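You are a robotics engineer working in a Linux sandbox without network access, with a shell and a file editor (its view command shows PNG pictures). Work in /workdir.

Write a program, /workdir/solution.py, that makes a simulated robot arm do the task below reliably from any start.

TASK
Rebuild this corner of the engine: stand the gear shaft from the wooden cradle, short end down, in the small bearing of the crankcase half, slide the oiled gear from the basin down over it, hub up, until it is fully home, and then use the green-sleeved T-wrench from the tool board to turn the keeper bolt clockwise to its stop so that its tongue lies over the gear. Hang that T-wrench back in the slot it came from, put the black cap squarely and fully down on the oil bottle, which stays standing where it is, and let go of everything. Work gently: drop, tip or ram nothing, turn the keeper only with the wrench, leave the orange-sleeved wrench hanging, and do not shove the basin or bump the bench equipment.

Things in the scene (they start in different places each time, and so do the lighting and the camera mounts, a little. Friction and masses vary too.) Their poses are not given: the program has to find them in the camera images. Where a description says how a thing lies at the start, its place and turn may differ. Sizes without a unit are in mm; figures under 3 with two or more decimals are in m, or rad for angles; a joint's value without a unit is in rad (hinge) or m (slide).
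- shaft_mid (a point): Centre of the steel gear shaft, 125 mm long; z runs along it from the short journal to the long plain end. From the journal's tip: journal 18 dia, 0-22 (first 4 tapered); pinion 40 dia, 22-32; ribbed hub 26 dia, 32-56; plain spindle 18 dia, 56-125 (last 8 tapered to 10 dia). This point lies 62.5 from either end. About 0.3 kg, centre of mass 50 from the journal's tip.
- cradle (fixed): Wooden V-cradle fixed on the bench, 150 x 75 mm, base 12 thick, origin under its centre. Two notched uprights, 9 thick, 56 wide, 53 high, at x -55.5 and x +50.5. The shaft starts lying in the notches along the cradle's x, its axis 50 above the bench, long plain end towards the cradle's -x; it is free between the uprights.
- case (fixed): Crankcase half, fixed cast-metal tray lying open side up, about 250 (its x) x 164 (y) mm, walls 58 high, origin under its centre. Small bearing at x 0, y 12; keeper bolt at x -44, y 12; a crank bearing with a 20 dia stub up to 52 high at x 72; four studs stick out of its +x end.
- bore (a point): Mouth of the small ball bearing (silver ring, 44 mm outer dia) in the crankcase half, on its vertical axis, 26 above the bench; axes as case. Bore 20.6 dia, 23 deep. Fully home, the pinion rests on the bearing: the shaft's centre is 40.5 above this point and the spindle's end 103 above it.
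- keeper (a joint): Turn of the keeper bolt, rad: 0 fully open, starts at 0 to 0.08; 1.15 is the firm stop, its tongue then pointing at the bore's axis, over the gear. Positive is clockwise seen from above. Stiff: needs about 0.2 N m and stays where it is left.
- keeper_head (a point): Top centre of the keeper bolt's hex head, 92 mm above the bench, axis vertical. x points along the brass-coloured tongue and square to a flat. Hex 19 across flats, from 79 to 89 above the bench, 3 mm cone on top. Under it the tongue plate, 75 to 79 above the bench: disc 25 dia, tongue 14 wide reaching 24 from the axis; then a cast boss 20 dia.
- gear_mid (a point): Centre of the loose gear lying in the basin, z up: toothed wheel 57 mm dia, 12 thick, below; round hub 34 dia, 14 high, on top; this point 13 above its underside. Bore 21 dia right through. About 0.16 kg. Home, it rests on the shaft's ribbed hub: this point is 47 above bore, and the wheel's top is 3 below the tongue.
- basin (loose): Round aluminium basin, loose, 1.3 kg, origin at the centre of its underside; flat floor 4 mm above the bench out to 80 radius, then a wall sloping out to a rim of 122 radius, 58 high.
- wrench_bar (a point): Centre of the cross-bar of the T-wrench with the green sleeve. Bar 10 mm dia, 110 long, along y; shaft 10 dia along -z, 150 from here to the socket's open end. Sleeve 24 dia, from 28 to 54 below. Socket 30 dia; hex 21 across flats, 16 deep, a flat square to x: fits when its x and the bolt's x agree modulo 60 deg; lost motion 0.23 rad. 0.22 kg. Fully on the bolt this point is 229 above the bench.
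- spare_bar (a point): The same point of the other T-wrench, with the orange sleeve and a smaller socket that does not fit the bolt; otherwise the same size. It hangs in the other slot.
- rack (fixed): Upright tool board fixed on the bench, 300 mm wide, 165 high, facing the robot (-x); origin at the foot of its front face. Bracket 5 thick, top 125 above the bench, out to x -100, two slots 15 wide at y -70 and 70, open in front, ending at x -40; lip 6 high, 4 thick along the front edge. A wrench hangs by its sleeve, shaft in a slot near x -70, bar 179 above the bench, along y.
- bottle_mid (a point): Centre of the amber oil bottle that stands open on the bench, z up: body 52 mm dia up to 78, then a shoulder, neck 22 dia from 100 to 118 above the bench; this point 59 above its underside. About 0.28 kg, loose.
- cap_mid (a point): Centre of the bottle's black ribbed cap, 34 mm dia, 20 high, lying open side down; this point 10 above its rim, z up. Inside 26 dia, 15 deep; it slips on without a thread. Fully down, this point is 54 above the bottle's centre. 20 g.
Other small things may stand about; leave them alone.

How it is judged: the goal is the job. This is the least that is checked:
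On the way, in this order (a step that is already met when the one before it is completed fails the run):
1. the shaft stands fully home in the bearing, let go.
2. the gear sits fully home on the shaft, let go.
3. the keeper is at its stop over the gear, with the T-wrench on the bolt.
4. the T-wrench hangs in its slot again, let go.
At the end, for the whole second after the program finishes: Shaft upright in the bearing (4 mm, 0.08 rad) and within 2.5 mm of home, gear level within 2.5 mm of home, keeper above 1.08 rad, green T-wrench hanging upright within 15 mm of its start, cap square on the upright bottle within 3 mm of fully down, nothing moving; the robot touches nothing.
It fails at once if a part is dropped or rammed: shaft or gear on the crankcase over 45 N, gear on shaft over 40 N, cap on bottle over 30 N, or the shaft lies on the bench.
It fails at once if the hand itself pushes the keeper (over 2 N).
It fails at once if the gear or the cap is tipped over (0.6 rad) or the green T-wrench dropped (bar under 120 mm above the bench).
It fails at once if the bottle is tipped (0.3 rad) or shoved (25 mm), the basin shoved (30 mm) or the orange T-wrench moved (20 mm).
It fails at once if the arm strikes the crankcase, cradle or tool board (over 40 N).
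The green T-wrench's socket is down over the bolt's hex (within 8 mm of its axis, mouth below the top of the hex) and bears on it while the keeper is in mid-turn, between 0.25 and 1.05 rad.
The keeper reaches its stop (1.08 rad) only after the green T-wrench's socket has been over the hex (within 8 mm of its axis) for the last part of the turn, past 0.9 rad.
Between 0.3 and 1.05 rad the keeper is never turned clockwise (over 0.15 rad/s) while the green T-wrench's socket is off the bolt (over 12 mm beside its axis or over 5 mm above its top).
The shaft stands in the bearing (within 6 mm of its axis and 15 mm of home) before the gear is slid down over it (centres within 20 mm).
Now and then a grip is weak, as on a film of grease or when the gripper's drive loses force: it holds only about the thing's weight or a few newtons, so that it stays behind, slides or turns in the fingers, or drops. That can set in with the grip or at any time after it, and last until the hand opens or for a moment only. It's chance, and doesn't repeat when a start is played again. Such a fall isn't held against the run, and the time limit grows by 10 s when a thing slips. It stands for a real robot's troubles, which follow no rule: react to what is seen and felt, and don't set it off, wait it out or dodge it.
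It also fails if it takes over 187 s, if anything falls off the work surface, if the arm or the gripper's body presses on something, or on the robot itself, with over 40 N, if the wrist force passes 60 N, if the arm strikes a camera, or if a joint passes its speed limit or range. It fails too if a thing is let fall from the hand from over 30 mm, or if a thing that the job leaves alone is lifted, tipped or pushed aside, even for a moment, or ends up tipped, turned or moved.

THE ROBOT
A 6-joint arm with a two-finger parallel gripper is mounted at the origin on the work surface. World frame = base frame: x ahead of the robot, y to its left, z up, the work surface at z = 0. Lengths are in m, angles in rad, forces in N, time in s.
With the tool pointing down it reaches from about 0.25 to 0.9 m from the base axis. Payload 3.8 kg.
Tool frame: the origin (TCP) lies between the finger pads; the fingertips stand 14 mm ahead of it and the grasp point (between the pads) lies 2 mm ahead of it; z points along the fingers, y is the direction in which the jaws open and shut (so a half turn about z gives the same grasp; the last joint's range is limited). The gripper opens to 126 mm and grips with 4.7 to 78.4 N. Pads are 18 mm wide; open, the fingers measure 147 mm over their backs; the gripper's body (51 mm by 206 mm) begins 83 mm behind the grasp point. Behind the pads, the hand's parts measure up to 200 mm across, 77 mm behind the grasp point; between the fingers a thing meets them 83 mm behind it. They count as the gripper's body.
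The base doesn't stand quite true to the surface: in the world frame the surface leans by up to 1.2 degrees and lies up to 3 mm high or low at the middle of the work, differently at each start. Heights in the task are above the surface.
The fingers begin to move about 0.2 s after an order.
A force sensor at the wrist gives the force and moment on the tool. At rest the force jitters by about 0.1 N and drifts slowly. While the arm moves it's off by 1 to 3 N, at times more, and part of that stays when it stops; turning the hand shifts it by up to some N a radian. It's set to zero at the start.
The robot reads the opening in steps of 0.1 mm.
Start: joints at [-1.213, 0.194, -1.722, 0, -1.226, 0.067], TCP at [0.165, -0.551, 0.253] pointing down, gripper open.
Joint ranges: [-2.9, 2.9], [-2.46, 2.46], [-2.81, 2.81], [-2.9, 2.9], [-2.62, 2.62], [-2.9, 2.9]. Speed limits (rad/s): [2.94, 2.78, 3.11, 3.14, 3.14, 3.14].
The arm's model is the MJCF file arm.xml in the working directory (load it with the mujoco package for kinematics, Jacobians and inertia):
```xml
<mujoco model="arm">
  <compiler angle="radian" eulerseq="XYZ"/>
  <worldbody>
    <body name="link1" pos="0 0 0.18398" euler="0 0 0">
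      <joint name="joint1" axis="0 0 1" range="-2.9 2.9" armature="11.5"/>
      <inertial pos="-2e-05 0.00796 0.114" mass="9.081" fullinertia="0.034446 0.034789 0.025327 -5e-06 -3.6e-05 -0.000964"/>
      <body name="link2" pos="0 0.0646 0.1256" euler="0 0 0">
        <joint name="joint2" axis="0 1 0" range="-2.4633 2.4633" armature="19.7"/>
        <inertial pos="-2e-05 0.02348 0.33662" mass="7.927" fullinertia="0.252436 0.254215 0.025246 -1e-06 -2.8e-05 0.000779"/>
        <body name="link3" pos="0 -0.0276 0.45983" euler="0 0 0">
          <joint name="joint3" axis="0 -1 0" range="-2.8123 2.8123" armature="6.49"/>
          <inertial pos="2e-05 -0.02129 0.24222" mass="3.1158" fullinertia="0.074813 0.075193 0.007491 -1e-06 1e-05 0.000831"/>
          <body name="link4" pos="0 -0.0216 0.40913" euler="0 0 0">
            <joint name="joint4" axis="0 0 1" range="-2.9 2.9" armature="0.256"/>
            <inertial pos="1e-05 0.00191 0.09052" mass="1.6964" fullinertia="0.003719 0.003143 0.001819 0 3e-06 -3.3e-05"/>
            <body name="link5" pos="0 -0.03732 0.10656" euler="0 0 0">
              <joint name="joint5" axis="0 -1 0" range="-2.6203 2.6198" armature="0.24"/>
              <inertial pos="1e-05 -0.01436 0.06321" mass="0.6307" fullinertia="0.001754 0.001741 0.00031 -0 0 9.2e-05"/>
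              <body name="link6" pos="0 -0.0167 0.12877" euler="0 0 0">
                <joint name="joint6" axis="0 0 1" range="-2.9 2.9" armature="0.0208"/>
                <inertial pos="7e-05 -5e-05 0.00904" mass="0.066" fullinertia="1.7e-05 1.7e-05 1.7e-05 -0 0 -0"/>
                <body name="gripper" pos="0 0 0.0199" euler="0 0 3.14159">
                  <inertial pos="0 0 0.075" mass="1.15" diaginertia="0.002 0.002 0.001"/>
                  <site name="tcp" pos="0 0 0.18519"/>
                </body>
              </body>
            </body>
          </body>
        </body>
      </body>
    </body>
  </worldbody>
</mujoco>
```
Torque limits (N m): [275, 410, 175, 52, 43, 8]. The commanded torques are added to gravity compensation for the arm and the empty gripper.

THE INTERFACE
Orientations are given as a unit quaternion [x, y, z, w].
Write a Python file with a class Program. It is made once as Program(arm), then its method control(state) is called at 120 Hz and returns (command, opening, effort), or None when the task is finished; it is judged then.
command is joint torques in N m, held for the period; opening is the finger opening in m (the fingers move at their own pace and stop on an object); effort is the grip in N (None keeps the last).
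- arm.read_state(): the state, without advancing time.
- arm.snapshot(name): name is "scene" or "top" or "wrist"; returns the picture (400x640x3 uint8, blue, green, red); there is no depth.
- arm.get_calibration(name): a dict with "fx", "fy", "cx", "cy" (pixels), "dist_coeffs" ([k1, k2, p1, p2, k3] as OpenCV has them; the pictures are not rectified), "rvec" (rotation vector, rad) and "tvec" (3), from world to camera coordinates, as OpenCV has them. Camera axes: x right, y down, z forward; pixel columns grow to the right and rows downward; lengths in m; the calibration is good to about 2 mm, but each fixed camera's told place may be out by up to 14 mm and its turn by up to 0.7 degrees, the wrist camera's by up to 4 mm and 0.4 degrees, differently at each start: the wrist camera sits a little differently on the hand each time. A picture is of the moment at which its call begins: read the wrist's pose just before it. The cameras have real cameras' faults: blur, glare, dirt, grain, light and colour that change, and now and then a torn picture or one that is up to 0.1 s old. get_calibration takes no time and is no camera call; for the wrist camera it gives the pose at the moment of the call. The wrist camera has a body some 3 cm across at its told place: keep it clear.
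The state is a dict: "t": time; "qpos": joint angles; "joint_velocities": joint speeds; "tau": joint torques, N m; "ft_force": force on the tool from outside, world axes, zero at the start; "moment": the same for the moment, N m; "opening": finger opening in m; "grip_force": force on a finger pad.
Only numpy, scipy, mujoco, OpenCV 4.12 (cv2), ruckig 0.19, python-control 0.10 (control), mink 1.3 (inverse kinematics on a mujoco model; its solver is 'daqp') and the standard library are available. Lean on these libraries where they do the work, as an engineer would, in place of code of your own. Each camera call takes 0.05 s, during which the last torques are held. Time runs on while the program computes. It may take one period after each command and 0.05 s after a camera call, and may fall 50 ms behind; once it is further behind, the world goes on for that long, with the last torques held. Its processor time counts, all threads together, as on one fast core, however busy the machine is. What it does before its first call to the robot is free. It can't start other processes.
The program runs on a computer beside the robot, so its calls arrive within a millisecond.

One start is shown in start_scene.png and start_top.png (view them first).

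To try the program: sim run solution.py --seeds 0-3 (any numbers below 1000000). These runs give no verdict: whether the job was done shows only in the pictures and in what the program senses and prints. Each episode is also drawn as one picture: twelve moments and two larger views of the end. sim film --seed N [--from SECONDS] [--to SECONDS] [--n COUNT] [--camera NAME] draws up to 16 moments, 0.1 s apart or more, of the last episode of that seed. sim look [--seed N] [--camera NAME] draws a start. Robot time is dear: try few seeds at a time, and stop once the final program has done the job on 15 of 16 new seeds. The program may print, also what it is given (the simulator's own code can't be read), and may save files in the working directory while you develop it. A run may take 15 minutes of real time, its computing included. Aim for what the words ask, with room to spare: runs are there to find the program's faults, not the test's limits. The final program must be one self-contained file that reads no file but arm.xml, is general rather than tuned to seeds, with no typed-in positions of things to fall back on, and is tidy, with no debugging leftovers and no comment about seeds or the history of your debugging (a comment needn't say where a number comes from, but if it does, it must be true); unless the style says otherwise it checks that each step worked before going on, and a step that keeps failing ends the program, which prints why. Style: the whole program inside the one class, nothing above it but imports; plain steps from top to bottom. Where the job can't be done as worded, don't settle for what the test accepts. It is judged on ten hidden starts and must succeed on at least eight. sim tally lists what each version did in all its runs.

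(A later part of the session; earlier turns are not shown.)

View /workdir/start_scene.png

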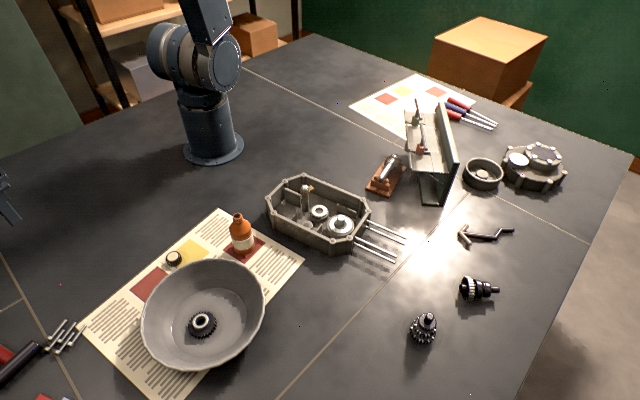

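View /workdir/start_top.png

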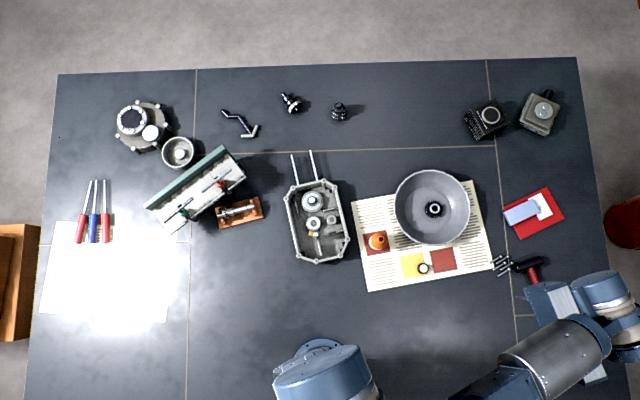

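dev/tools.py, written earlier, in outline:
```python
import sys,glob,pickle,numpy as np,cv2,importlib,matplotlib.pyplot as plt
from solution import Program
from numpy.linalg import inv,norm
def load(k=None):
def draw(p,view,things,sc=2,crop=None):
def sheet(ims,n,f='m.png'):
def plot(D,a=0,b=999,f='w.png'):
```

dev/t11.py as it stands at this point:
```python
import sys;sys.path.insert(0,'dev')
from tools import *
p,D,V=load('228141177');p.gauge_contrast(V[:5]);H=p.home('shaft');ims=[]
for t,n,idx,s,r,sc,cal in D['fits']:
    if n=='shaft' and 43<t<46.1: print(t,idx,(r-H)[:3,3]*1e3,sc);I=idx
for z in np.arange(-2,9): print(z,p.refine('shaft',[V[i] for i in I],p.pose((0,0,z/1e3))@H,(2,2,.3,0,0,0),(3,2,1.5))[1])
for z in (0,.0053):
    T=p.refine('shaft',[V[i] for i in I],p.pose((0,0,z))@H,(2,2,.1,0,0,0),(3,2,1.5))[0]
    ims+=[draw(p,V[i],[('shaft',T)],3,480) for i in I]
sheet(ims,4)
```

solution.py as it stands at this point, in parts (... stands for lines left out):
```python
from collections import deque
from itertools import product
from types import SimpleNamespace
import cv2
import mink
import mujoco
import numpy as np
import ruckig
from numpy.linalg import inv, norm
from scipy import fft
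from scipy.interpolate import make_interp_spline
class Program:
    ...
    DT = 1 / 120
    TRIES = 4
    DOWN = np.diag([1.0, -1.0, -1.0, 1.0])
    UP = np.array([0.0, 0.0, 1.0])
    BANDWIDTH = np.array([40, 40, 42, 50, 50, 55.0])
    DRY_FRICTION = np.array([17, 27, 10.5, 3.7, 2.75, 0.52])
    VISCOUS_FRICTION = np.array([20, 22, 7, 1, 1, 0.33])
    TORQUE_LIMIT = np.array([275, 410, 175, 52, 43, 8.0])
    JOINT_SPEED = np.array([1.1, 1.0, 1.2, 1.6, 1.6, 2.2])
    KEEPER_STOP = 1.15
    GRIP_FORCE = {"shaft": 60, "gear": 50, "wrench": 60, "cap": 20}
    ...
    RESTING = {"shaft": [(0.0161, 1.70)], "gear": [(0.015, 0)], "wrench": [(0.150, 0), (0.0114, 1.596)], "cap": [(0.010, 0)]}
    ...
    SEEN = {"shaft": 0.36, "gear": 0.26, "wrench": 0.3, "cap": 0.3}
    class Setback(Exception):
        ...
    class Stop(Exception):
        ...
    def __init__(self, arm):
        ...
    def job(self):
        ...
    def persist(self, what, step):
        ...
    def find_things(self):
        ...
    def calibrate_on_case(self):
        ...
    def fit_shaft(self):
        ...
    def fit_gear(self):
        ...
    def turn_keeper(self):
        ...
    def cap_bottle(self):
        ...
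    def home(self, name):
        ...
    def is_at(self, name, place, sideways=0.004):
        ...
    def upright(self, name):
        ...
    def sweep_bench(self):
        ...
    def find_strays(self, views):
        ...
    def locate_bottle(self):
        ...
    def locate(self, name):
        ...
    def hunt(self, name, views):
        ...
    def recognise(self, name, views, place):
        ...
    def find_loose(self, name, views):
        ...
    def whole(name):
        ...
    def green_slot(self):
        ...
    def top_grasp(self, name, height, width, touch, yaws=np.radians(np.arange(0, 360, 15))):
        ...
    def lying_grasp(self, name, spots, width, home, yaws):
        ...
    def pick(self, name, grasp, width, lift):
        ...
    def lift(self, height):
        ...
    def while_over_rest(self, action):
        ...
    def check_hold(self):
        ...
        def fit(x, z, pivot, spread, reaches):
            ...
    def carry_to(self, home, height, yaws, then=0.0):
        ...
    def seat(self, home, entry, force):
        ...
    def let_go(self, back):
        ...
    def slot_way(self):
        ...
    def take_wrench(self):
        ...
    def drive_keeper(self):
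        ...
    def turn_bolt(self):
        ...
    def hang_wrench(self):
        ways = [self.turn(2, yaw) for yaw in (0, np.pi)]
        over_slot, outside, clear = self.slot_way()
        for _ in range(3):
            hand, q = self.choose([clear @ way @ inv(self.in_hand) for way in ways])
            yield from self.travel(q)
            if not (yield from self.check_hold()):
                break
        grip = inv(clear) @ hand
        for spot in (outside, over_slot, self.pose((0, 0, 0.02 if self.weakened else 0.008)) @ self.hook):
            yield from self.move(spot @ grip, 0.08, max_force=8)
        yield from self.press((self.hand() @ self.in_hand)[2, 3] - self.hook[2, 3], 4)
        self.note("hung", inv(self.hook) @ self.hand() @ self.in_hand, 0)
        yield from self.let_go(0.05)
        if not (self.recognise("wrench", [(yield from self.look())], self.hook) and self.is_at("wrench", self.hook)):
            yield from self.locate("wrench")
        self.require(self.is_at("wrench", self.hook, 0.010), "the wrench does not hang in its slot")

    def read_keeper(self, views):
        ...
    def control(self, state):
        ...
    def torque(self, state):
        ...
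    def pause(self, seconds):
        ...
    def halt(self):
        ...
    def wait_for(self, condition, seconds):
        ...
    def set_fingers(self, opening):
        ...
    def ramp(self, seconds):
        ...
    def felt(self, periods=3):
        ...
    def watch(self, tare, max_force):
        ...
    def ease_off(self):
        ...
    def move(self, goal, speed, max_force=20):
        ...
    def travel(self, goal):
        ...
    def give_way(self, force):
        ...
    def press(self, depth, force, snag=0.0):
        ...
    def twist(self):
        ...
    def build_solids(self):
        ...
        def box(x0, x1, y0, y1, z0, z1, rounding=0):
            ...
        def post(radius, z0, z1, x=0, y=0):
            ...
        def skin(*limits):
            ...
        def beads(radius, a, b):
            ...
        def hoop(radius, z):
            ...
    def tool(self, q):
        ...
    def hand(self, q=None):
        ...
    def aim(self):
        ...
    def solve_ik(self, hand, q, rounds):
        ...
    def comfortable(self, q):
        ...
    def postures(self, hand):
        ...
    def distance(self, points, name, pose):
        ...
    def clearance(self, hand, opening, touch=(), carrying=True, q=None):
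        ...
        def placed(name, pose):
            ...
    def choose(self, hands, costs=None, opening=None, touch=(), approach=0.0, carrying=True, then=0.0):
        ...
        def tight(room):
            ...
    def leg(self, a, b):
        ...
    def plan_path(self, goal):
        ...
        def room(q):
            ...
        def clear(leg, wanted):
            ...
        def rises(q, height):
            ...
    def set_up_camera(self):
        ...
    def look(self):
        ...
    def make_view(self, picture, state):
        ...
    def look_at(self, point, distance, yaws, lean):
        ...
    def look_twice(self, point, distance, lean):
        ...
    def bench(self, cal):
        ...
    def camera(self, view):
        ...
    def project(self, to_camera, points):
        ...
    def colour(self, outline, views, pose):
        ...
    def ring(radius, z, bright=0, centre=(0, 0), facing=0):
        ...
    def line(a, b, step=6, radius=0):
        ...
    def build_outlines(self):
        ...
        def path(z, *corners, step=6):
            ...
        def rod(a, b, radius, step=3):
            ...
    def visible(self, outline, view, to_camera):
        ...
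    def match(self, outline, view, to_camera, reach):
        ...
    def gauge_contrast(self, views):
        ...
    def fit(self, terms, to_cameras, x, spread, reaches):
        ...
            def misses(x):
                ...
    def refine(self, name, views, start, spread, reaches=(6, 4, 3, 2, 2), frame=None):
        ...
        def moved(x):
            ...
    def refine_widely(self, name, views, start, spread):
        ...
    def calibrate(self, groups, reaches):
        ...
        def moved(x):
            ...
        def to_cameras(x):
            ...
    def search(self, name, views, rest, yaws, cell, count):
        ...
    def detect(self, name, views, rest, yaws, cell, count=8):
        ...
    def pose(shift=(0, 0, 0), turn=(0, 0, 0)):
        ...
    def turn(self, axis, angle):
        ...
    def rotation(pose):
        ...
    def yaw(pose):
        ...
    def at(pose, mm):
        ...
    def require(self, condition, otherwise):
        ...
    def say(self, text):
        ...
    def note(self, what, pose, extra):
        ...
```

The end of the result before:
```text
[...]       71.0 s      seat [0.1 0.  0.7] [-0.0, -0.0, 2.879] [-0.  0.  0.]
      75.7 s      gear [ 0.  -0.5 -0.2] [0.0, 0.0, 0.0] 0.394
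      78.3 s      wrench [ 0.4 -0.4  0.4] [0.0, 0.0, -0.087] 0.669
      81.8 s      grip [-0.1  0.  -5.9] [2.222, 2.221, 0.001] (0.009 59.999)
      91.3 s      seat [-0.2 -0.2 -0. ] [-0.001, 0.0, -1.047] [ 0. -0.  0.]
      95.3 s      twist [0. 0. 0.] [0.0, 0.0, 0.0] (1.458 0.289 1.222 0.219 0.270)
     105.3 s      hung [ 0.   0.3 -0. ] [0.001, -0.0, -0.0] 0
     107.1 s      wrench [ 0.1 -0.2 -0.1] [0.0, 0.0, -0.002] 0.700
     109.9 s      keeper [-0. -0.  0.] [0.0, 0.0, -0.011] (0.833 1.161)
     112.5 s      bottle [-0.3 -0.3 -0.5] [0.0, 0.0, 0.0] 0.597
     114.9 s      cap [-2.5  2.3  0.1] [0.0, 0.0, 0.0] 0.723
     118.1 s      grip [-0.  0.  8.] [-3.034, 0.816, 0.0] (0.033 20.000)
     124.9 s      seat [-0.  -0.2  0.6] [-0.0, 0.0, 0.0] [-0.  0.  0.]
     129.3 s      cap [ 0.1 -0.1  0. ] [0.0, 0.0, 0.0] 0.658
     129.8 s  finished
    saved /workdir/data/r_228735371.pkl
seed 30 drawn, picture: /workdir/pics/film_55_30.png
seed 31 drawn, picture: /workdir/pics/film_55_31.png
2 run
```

```bash
cd /workdir && export OMP_NUM_THREADS=1 OPENBLAS_NUM_THREADS=1; grep -h "5.9 s *detect cradle" dev/last_2[0-9]*.txt dev/last_3*.txt; grep -B2 -A12 "^seed 31" dev/last_30-31.txt | head -0; grep "hold" dev/last_30-31.txt | sed -n 11,15p; sim tally | tail -5
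cat > dev/t11.py <<'E'
import sys;sys.path.insert(0,'dev')
from tools import *
p,D,V=load('228527265');p.gauge_contrast(V[:5]);p.note=lambda *a:0;p.cal=D['pics'][5]['cal']
for T,l in p.search('cradle',V[:5],np.eye(4),np.radians(np.arange(0,180,3)),.003,8):
    P,s=p.refine('cradle',V[:5],T,(20,20,0,0,0,.2));print(P[:2,3],p.yaw(P),l,s,p.colour(p.line((-70,-30,12),(70,-30,12)),V[:5],P),p.colour(p.line((-70,30,12),(70,30,12)),V[:5],P))
sheet([draw(p,V[i],[('cradle',D['pics'][6]['things']['cradle'])],1) for i in (0,1,2,3,4,10)],2)
E
python dev/t11.py
```

View /workdir/m.png

```text
       5.9 s      detect cradle [485.1 322.    0. ] [0.0, 0.0, 2.282] (1.035 1.082 1.189)
       5.9 s      detect cradle [487.9 159.6   0. ] [0.0, 0.0, 2.142] (1.063 1.119 1.516)
       5.9 s      detect cradle [388.2 189.4   0. ] [0.0, 0.0, 1.744] (1.044 1.139 1.570)
       5.9 s      detect cradle [418.4 171.7   0. ] [0.0, 0.0, 2.048] (1.084 1.172 1.537)
       5.9 s      detect cradle [333.2 343.3   0. ] [0.0, 0.0, 2.424] (0.624 0.713 1.036)
       5.9 s      detect cradle [448.9 276.8   0. ] [0.0, 0.0, 1.852] (0.929 1.073 1.411)
       5.9 s      detect cradle [ 327.2 -362.7    0. ] [0.0, 0.0, 1.72] (0.731 0.928 0.930)
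       5.9 s      detect cradle [506.1 272.4   0. ] [0.0, 0.0, 1.883] (0.878 0.892 1.308)
       5.9 s      detect cradle [320. 346.   0.] [0.0, 0.0, 2.466] (0.882 0.906 0.989)
       5.9 s      detect cradle [404.8 242.5   0. ] [0.0, 0.0, 1.825] (1.042 1.112 1.484)
       5.9 s      detect cradle [417.  199.3   0. ] [0.0, 0.0, 1.969] (1.012 1.049 1.515)
       5.9 s      detect cradle [437.4 142.9   0. ] [0.0, 0.0, 2.073] (1.001 1.017 1.431)
      26.8 s      hold [-0.7 -0.  -0.5] [-0.0, -0.32, 0.0] (0.169 0.499 False)
      40.3 s      hold [ 0.2 -0.1  5.9] [-0.0, -0.023, -0.0] (0.483 0.499 False)
      43.3 s      hold [-1.2  0.  -0.1] [-0.0, 0.064, -0.0] (0.470 0.509 False)
      62.6 s      hold [ 0.4  0.1 -0.6] [-0.0, 0.046, 0.0] (0.531 0.579 False)
      65.9 s      hold [ 0.7  0.1 -1.5] [-0.0, 0.051, -0.0] (0.494 0.504 False)
version 22, dev/dev_22-23.py: 2 runs, on seeds 22-23; peak wrist force 9 N, highest fall 0 mm, largest shift of a thing to be left alone 0 mm
version 23, dev/dev_21.py: 1 runs, on seeds 21; peak wrist force 6 N, highest fall 103 mm, largest shift of a thing to be left alone 229 mm
version 24, dev/dev_18.py: 1 runs, on seeds 18; peak wrist force 6 N, highest fall 91 mm, largest shift of a thing to be left alone 0 mm
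version 25, dev/dev_30-31.py: 8 runs, on seeds 24-31; peak wrist force 9 N, highest fall 0 mm, largest shift of a thing to be left alone 111 mm
The program as it stands hasn't run.
[ 0.327 -0.363] 1.719360635323918 0.5327138537452409 0.5378415626428716 [0.313 0.331 0.356] [0.31  0.332 0.357]
[ 0.323 -0.334] 1.7201076243163422 0.5105213191171147 0.5277707734536075 [0.309 0.335 0.356] [0.306 0.337 0.357]
[0.478 0.223] 2.049121719052186 0.4698101239526789 0.6528589154486938 [0.328 0.332 0.341] [0.313 0.329 0.358]
[0.644 0.005] 0.21631137291659752 0.4461754765218223 0.33063516889330646 [0.338 0.332 0.33 ] [0.336 0.333 0.331]
[ 0.403 -0.243] 1.6843670706835192 0.4443549132977063 0.4445206130791483 [0.317 0.329 0.354] [0.308 0.328 0.364]
[ 0.372 -0.394] 0.14616551099484767 0.4286202059991616 0.4718302345317567 [0.322 0.33  0.348] [0.322 0.33  0.348]
[ 0.481 -0.577] 0.14799200039361665 0.4276210871295492 0.3978229922322906 [0.336 0.336 0.328] [0.338 0.335 0.326]
[0.663 0.013] 0.1425882641567269 0.42472094266308275 0.2877548440663524 [0.336 0.333 0.331] [0.339 0.332 0.329]
```

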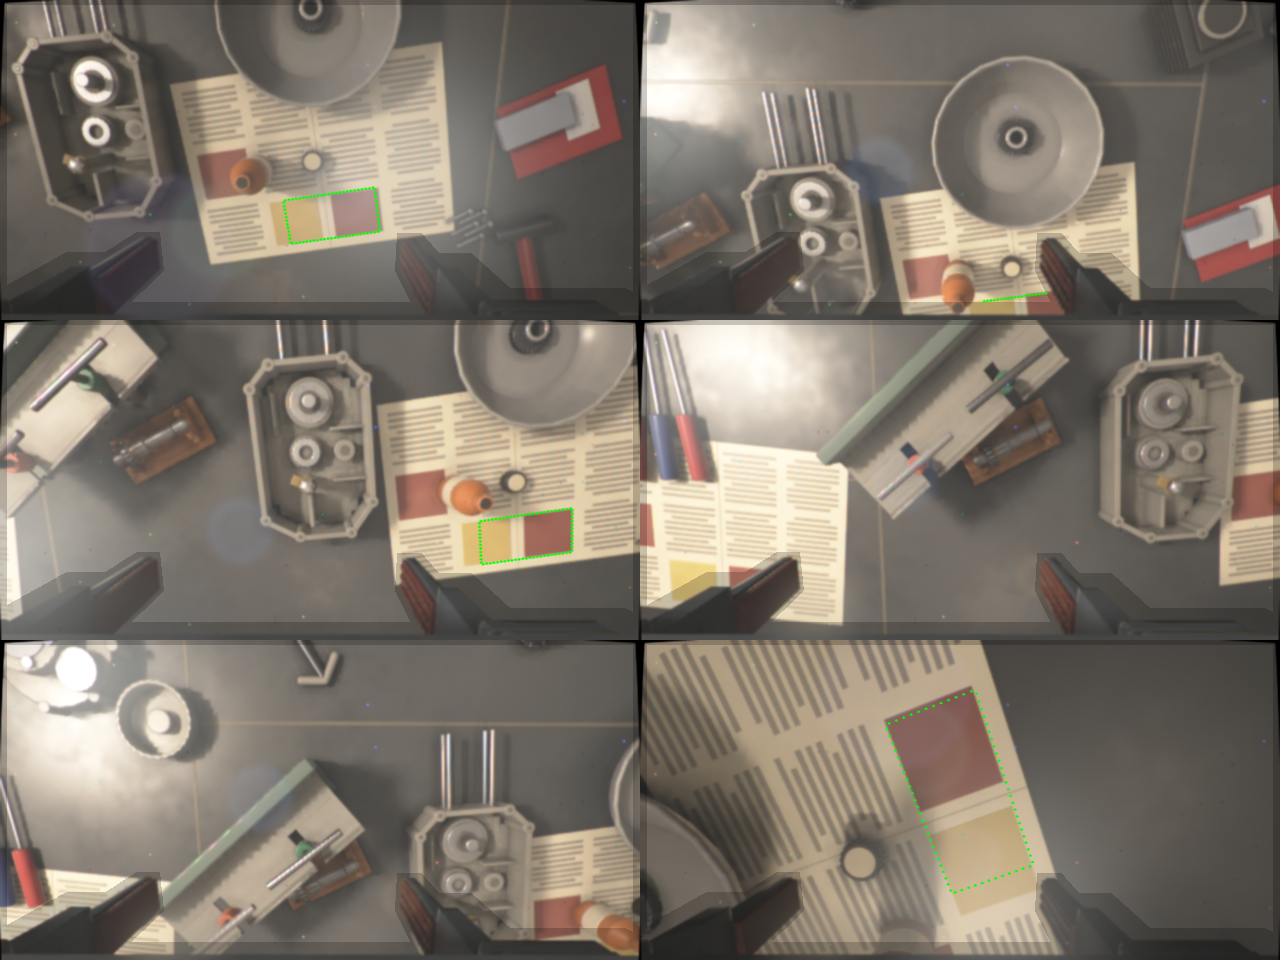

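```bash
cd /workdir && export OMP_NUM_THREADS=1 OPENBLAS_NUM_THREADS=1; nproc; cat > dev/t15.py <<'E'
import sys;sys.path.insert(0,'dev')
from tools import *
from multiprocessing import Pool
import time
def key(f):
    D=pickle.load(open(f,'rb'));return tuple((D['things']['case'][:2,3]*200).round()) if 'case' in D['things'] and len(D['pics'])>10 else None
def one(f):
    p,D,V=load(f[7:16]);p.cal=D['pics'][5]['cal'];p.gauge_contrast(V[:5]);p.note=lambda *a:0;V=V[:5]
    true=D['things']['cradle'][:2,3] if f[7:16]!='228527265' else np.array([.478,.223])
    L=p.line;base=p.outlines['cradle']
    rod=[L((-55,0,50),(55,0,50),3,r) for r in (9,-9)]
    out=f[7:16]
    for name,o in (('base',base),('rod',np.vstack([base]+rod))):
        p.outlines['cradle']=o;R=[]
        for T,l in p.search('cradle',V,np.eye(4),np.radians(np.arange(0,180,3)),.003,12):
            P,s=p.refine('cradle',V,T,(20,20,0,0,0,.2))
            sh=max(p.refine('shaft',V,P@p.turn(2,a)@p.pose((0,0,.05),(0,-np.pi/2,0)),(1,1,3,.01,.01,0),(3,2,1.5))[1] for a in (0,np.pi))
            tint=[p.colour(L((-70,y,12),(70,y,12)),V,P)@(-1,0,1) for y in (-30,30)]
            R.append((norm(P[:2,3]-true),l,s,sh,max(tint)))
        R=np.array(R);ok=R[:,0]<.006;far=R[:,0]>.06
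        tot=R[:,1]+(R[:,2]+2*R[:,3])*np.clip(R[:,4]/.04,0,1)
        out+=' | %s true %s false %s tot %.2f %.2f %.2f'%(name,R[ok][0,1:].round(2) if ok.any() else None,R[far][:,1:].max(0).round(2) if far.any() else None,tot[ok].max(initial=0),tot[~ok&~far].max(initial=0),tot[far].max(initial=0))
    return out
F={key(f):f for f in sorted(glob.glob('data/r_*'))};F.pop(None,0);pickle.dump(list(F.values()),open('dev/distinct.pkl','wb'))
for r in Pool(4).map(one,list(F.values())):print(r)
E
python dev/t15.py
```

View /workdir/pics/film_51_26.png

```text
1
223761276 | base true [0.67 0.88 0.45 0.09] false [0.47 0.59 0.46 0.06] tot 2.45 1.77 1.37 | rod true [0.7  0.6  0.45 0.09] false [0.43 0.36 0.27 0.01] tot 2.19 1.65 0.66
225911557 | base true [0.55 0.74 0.53 0.09] false [0.52 0.51 0.36 0.06] tot 2.36 1.32 1.39 | rod true [0.63 0.59 0.53 0.09] false [0.58 0.53 0.4  0.01] tot 2.28 1.52 0.69
226868740 | base true [0.58 0.68 0.6  0.11] false [0.48 0.51 0.39 0.07] tot 2.45 1.57 1.32 | rod true [0.62 0.63 0.6  0.11] false [0.43 0.58 0.39 0.02] tot 2.45 1.65 1.10
224856455 | base true [0.7  0.86 0.57 0.09] false [0.53 0.54 0.4  0.07] tot 2.70 1.95 1.26 | rod true [0.66 0.7  0.57 0.09] false [0.43 0.6  0.4  0.01] tot 2.50 1.91 0.77
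225914974 | base true [0.66 0.86 0.56 0.09] false [0.56 0.57 0.35 0.06] tot 2.65 1.83 1.48 | rod true [0.65 0.67 0.56 0.09] false [0.49 0.49 0.4  0.01] tot 2.44 1.76 0.63
224991449 | base true [0.59 0.81 0.49 0.07] false [0.52 0.52 0.39 0.06] tot 2.38 1.69 1.50 | rod true [0.62 0.61 0.49 0.07] false [0.53 0.42 0.41 0.01] tot 2.22 1.63 0.68
227372035 | base true [0.6  0.77 0.49 0.09] false [0.53 0.57 0.4  0.06] tot 2.34 1.58 1.21 | rod true [0.64 0.61 0.48 0.09] false [0.46 0.58 0.4  0.01] tot 2.22 1.61 0.95
227542618 | base true [0.61 0.82 0.44 0.09] false [0.55 0.55 0.37 0.06] tot 2.31 1.73 1.33 | rod true [0.65 0.58 0.44 0.09] false [0.44 0.35 0.34 0.01] tot 2.11 1.70 0.54
226899642 | base true [0.62 0.74 0.51 0.07] false [0.52 0.64 0.43 0.05] tot 2.39 1.74 1.24 | rod true [0.6  0.55 0.52 0.07] false [0.45 0.56 0.43 0.01] tot 2.18 1.61 0.89
228153623 | base true [0.58 0.8  0.5  0.06] false [0.51 0.56 0.46 0.04] tot 2.38 1.60 1.34 | rod true [0.57 0.61 0.5  0.06] false [0.5  0.61 0.48 0.03] tot 2.18 1.56 1.25
227513220 | base true [0.63 0.82 0.43 0.08] false [0.51 0.54 0.39 0.05] tot 2.31 1.67 1.32 | rod true [0.62 0.62 0.43 0.08] false [0.47 0.57 0.48 0.02] tot 2.09 1.57 0.99
228014206 | base true [0.51 0.71 0.48 0.09] false [0.53 0.67 0.39 0.06] tot 2.19 0.00 1.33 | rod true [0.57 0.51 0.48 0.09] false [0.5  0.54 0.4  0.01] tot 2.05 1.38 0.56
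228116991 | base true [0.7  0.85 0.55 0.08] false [0.47 0.54 0.37 0.06] tot 2.66 1.87 1.36 | rod true [0.64 0.66 0.55 0.08] false [0.53 0.51 0.39 0.01] tot 2.41 1.71 0.66
228141177 | base true [0.7  0.87 0.53 0.08] false [0.43 0.62 0.46 0.02] tot 2.62 1.74 1.00 | rod true [0.64 0.69 0.53 0.08] false [0.46 0.38 0.32 0.  ] tot 2.38 1.68 0.51
228527265 | base true [0.48 0.66 0.4  0.05] false [0.54 0.54 0.32 0.06] tot 1.94 0.00 1.39 | rod true [0.55 0.52 0.4  0.05] false [0.55 0.44 0.39 0.  ] tot 1.86 1.42 0.55
228675031 | base true [0.71 0.84 0.52 0.11] false [0.47 0.53 0.36 0.09] tot 2.60 1.75 1.44 | rod true [0.7  0.62 0.52 0.11] false [0.54 0.58 0.39 0.01] tot 2.37 1.71 0.74
228708436 | base true [0.53 0.67 0.41 0.04] false [0.56 0.65 0.45 0.05] tot 2.02 1.34 1.47 | rod true [0.56 0.5  0.41 0.04] false [0.43 0.54 0.45 0.02] tot 1.89 1.35 1.17
228709236 | base true [0.63 0.76 0.6  0.06] false [0.51 0.62 0.32 0.05] tot 2.59 1.72 1.34 | rod true [0.59 0.61 0.6  0.06] false [0.47 0.48 0.32 0.05] tot 2.39 1.70 1.16
228711095 | base true [0.66 0.83 0.57 0.09] false [0.51 0.55 0.39 0.06] tot 2.63 1.77 1.53 | rod true [0.63 0.63 0.57 0.09] false [0.48 0.44 0.46 0.06] tot 2.41 1.66 1.22
228715952 | base true [0.61 0.81 0.46 0.09] false [0.48 0.58 0.39 0.09] tot 2.35 1.71 1.26 | rod true [0.63 0.6  0.46 0.09] false [0.46 0.58 0.43 0.02] tot 2.16 1.61 0.96
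228724596 | base true [0.57 0.73 0.55 0.07] false [0.55 0.47 0.37 0.02] tot 2.39 1.68 0.87 | rod true [0.58 0.58 0.55 0.07] false [0.59 0.6  0.45 0.01] tot 2.26 1.67 0.75
228735371 | base true [0.67 0.79 0.49 0.08] false [0.62 0.57 0.41 0.06] tot 2.44 1.76 1.51 | rod true [0.65 0.59 0.49 0.08] false [0.56 0.47 0.38 0.06] tot 2.22 1.68 1.28
```

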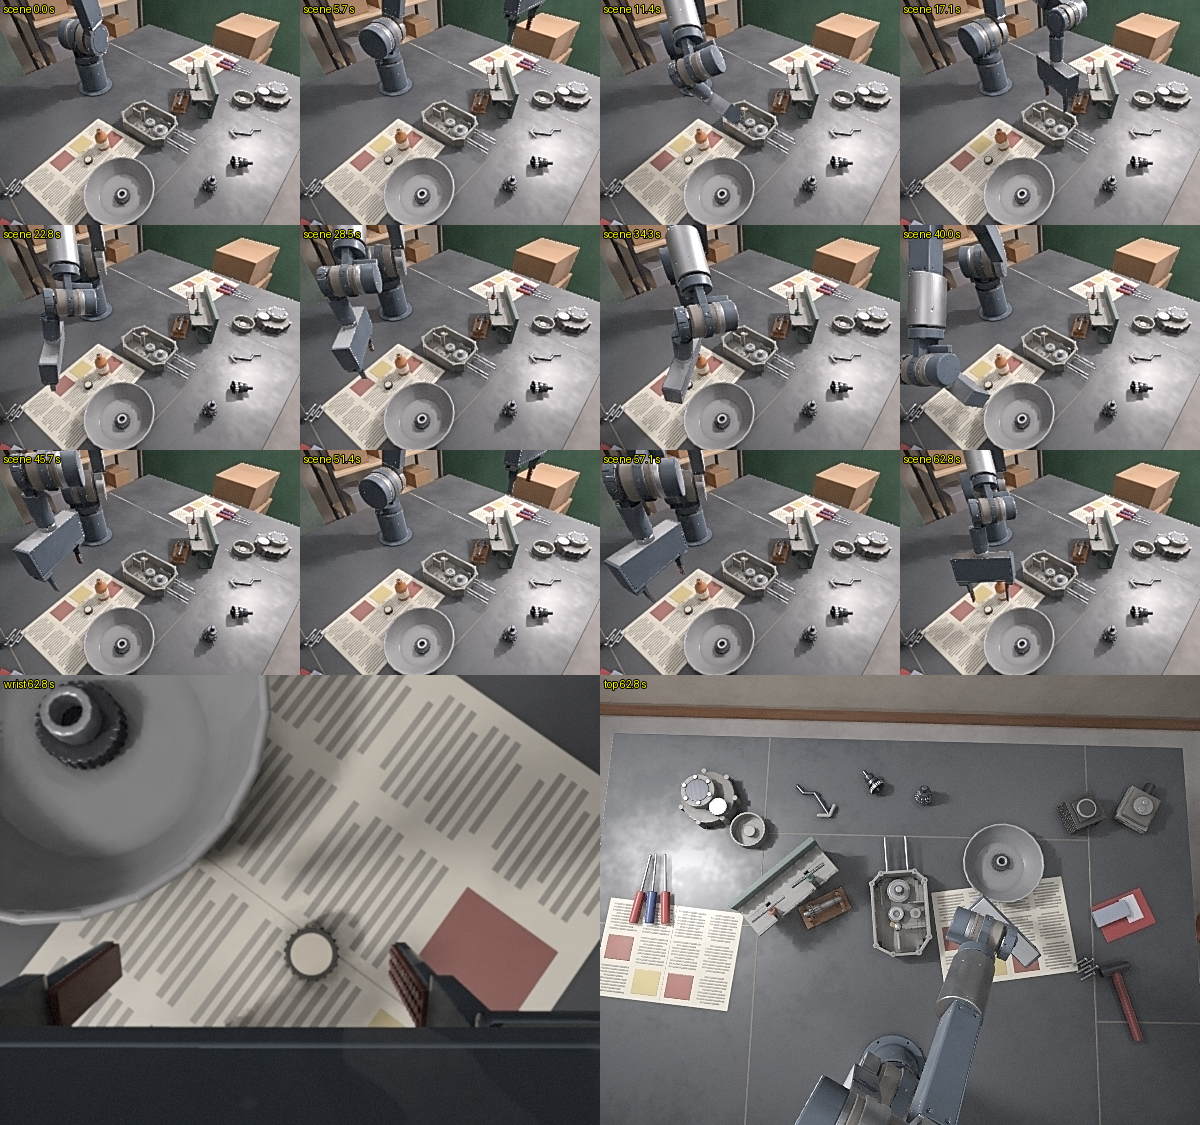

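```bash
cd /workdir && python - <<'E'
import cv2,numpy as np,glob
rows=[]
for s in range(24,32):
    I=cv2.imread(sorted(glob.glob('pics/film_5*_%d.png'%s))[-1]);a=I[:225,:300];b=I[450:675,900:1200]
    rows.append(cv2.resize(np.hstack([a,b])[40:],None,fx=1.6,fy=1.6,interpolation=cv2.INTER_CUBIC))
cv2.imwrite('w.png',np.vstack([np.hstack(rows[i:i+2]) for i in range(0,8,2)]))
E
grep -h stray dev/last_2[4-9]-*.txt dev/last_30-31.txt; grep -c . dev/last_24-25.txt; grep -h "^seed.*ran\|stray" dev/last_2[4-9]-*.txt dev/last_30-31.txt
```

View /workdir/w.png

```text
      17.5 s      stray [ 201.7 -110.3    0. ] [0.0, 0.0, 0.0] (38 105)
      17.5 s      stray [202.5 211.3   0. ] [0.0, 0.0, 0.0] (51 112)
      17.5 s      stray [303.5 102.8   0. ] [0.0, 0.0, 0.0] (158 450)
      17.0 s      stray [298.3 104.    0. ] [0.0, 0.0, 0.0] (126 364)
      16.6 s      stray [ 563.8 -487.9    0. ] [0.0, 0.0, 0.0] (100 590)
      17.0 s      stray [301.5 108.3   0. ] [0.0, 0.0, 0.0] (152 443)
      17.0 s      stray [304.5 120.    0. ] [0.0, 0.0, 0.0] (41 280)
118
seed 24: ran (133.81 s, 6.56 s of it while the program computed)
      17.5 s      stray [ 201.7 -110.3    0. ] [0.0, 0.0, 0.0] (38 105)
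      17.5 s      stray [202.5 211.3   0. ] [0.0, 0.0, 0.0] (51 112)
      17.5 s      stray [303.5 102.8   0. ] [0.0, 0.0, 0.0] (158 450)
seed 25: ran (119.32 s, 5.58 s of it while the program computed)
      17.0 s      stray [298.3 104.    0. ] [0.0, 0.0, 0.0] (126 364)
seed 26: ran (62.8 s, 13.22 s of it while the program computed)
      16.6 s      stray [ 563.8 -487.9    0. ] [0.0, 0.0, 0.0] (100 590)
seed 27: ran (123.65 s, 6.73 s of it while the program computed)
      17.0 s      stray [301.5 108.3   0. ] [0.0, 0.0, 0.0] (152 443)
seed 28: ran (120.26 s, 5.22 s of it while the program computed)
      17.0 s      stray [304.5 120.    0. ] [0.0, 0.0, 0.0] (41 280)
seed 29: ran (117.17 s, 5.42 s of it while the program computed)
seed 30: ran (116.07 s, 5.38 s of it while the program computed)
seed 31: ran (131.07 s, 6.97 s of it while the program computed)
```

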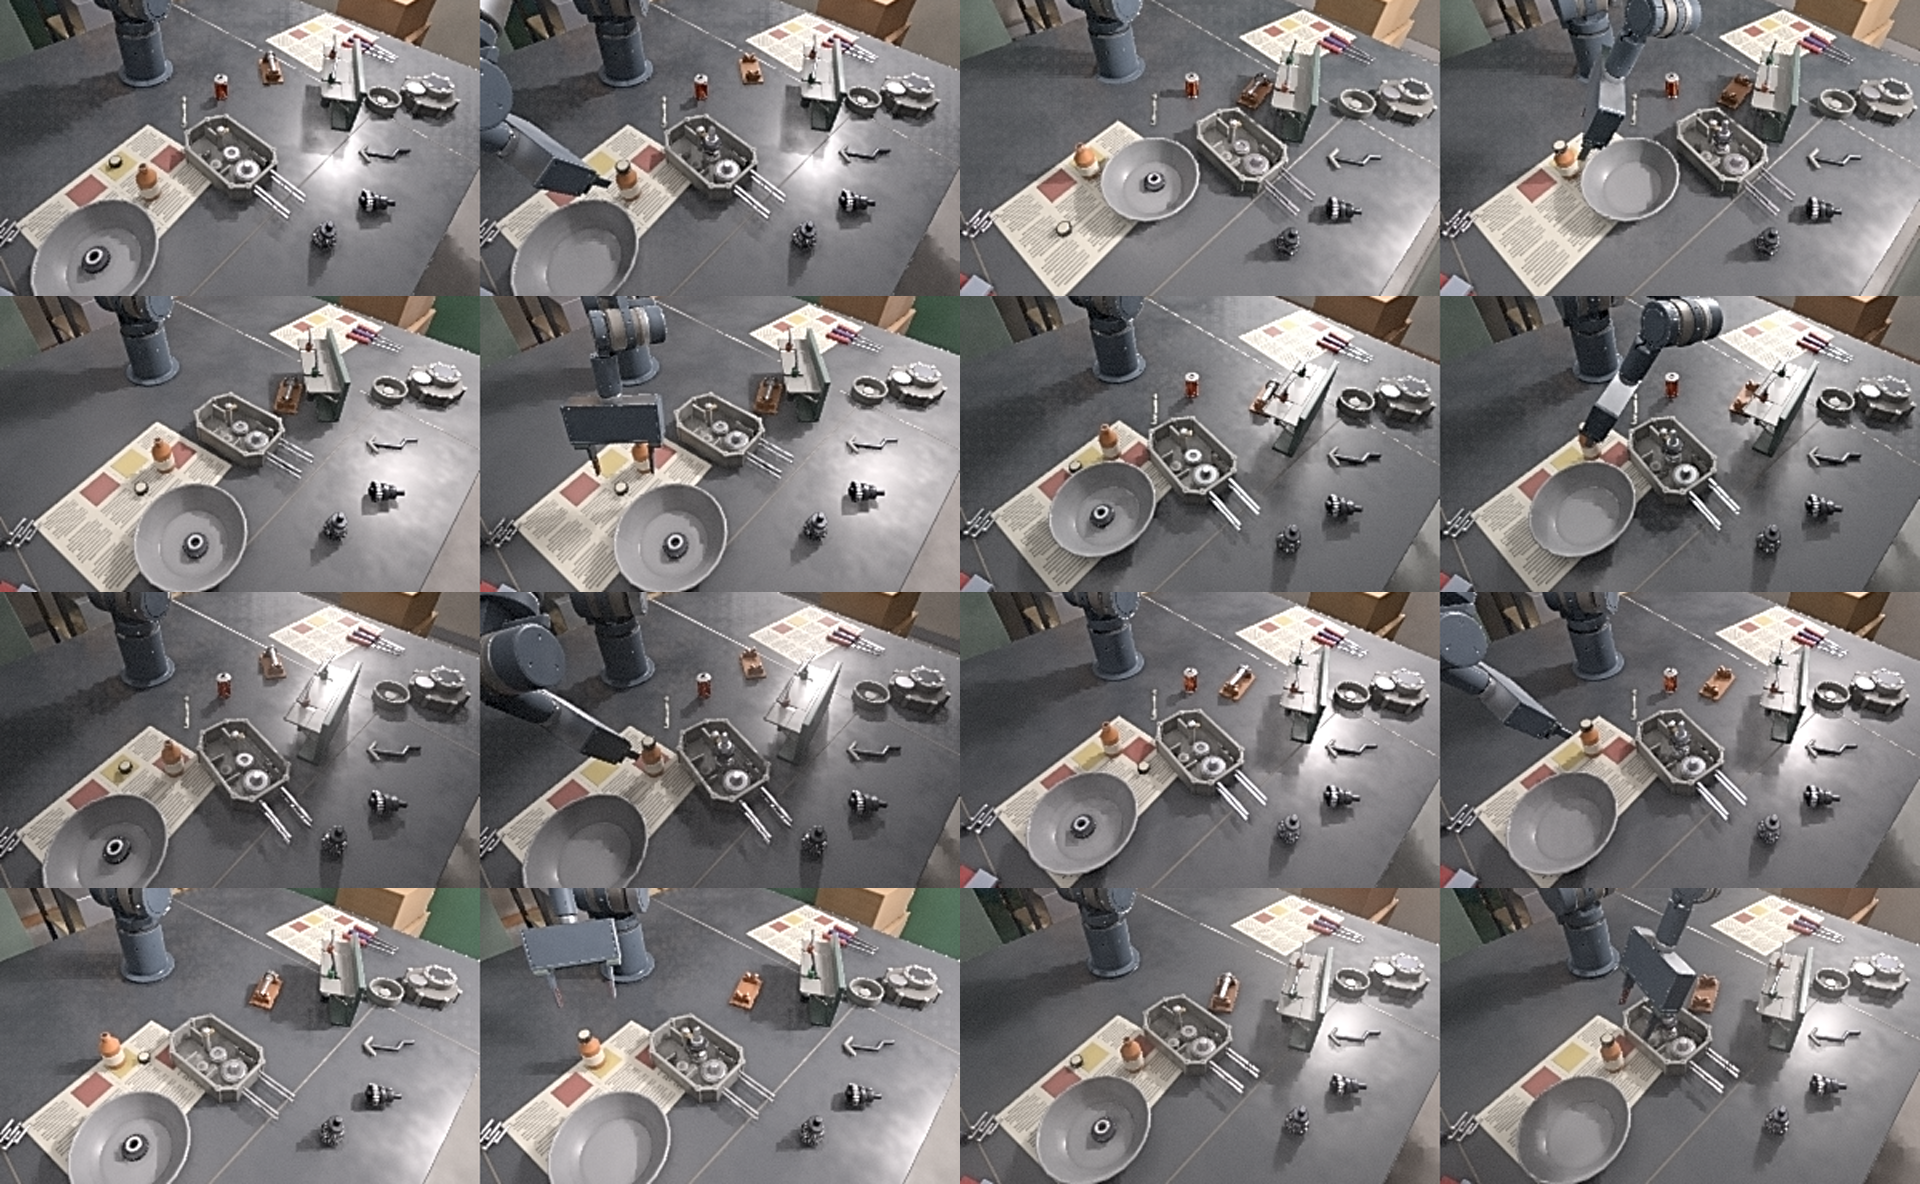

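```bash
cd /workdir && export OMP_NUM_THREADS=1 OPENBLAS_NUM_THREADS=1; python - <<'E'
s=open('solution.py').read()
def rep(a,b):
    global s
    assert s.count(a)==1,(s.count(a),a); s=s.replace(a,b)
rep('''        ways = [self.turn(2, yaw) for yaw in (0, np.pi)]
        over_slot, outside, clear = self.slot_way()
        for _ in range(3):
            hand, q = self.choose([clear @ way @ inv(self.in_hand) for way in ways])
''','''        """Hang the wrench as it hung at the start; the other way round only if the arm can't do that."""
        over_slot, outside, clear = self.slot_way()
        for _ in range(3):
            hand, q = self.choose([clear @ self.turn(2, yaw) @ inv(self.in_hand) for yaw in (0, np.pi)], [0, 20])
''')
open('solution.py','w').write(s)
E
cat > dev/t16.py <<'E'
import sys;sys.path.insert(0,'dev')
from tools import *
ims=[]
for f in pickle.load(open('dev/distinct.pkl','rb')):
    p,D,V=load(f[7:16]);p.things={k:v for k,v in D['pics'][10]['things'].items() if k not in('shaft','wrench')};L=[];p.note=lambda w,T,e:L.append(((T[:2,3]*1e3).round().tolist(),e))
    p.find_strays(V[:10]);print(f[7:16],L)
    I=draw(p,V[2],[(p.ring(30,60),T) for T in p.strays],1);cv2.putText(I,f[7:16],(5,15),0,.5,(0,255,255));ims.append(I[:310,:420])
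sheet(ims,5)
E
python dev/t16.py
```

View /workdir/m.png

```text
223761276 [([427.0, 470.0], (32, 594))]
225911557 [([300.0, 106.0], (146, 401))]
226868740 [([298.0, 109.0], (134, 321))]
224856455 [([302.0, 105.0], (153, 366))]
225914974 [([298.0, 108.0], (175, 404))]
224991449 [([300.0, 106.0], (156, 441))]
227372035 [([302.0, 105.0], (125, 380))]
227542618 [([298.0, 105.0], (133, 365))]
226899642 []
228153623 [([300.0, 116.0], (79, 345))]
227513220 [([298.0, 107.0], (142, 378))]
228014206 [([298.0, 106.0], (143, 394))]
228116991 [([302.0, 104.0], (141, 394))]
228141177 [([417.0, 478.0], (44, 589))]
228527265 []
228675031 []
228708436 [([309.0, 123.0], (37, 213))]
228709236 [([301.0, 108.0], (150, 444))]
228711095 [([302.0, 105.0], (159, 468))]
228715952 [([299.0, 105.0], (134, 364))]
228724596 [([202.0, -97.0], (42, 125)), ([202.0, 220.0], (52, 130)), ([307.0, 103.0], (143, 449))]
228735371 []
```

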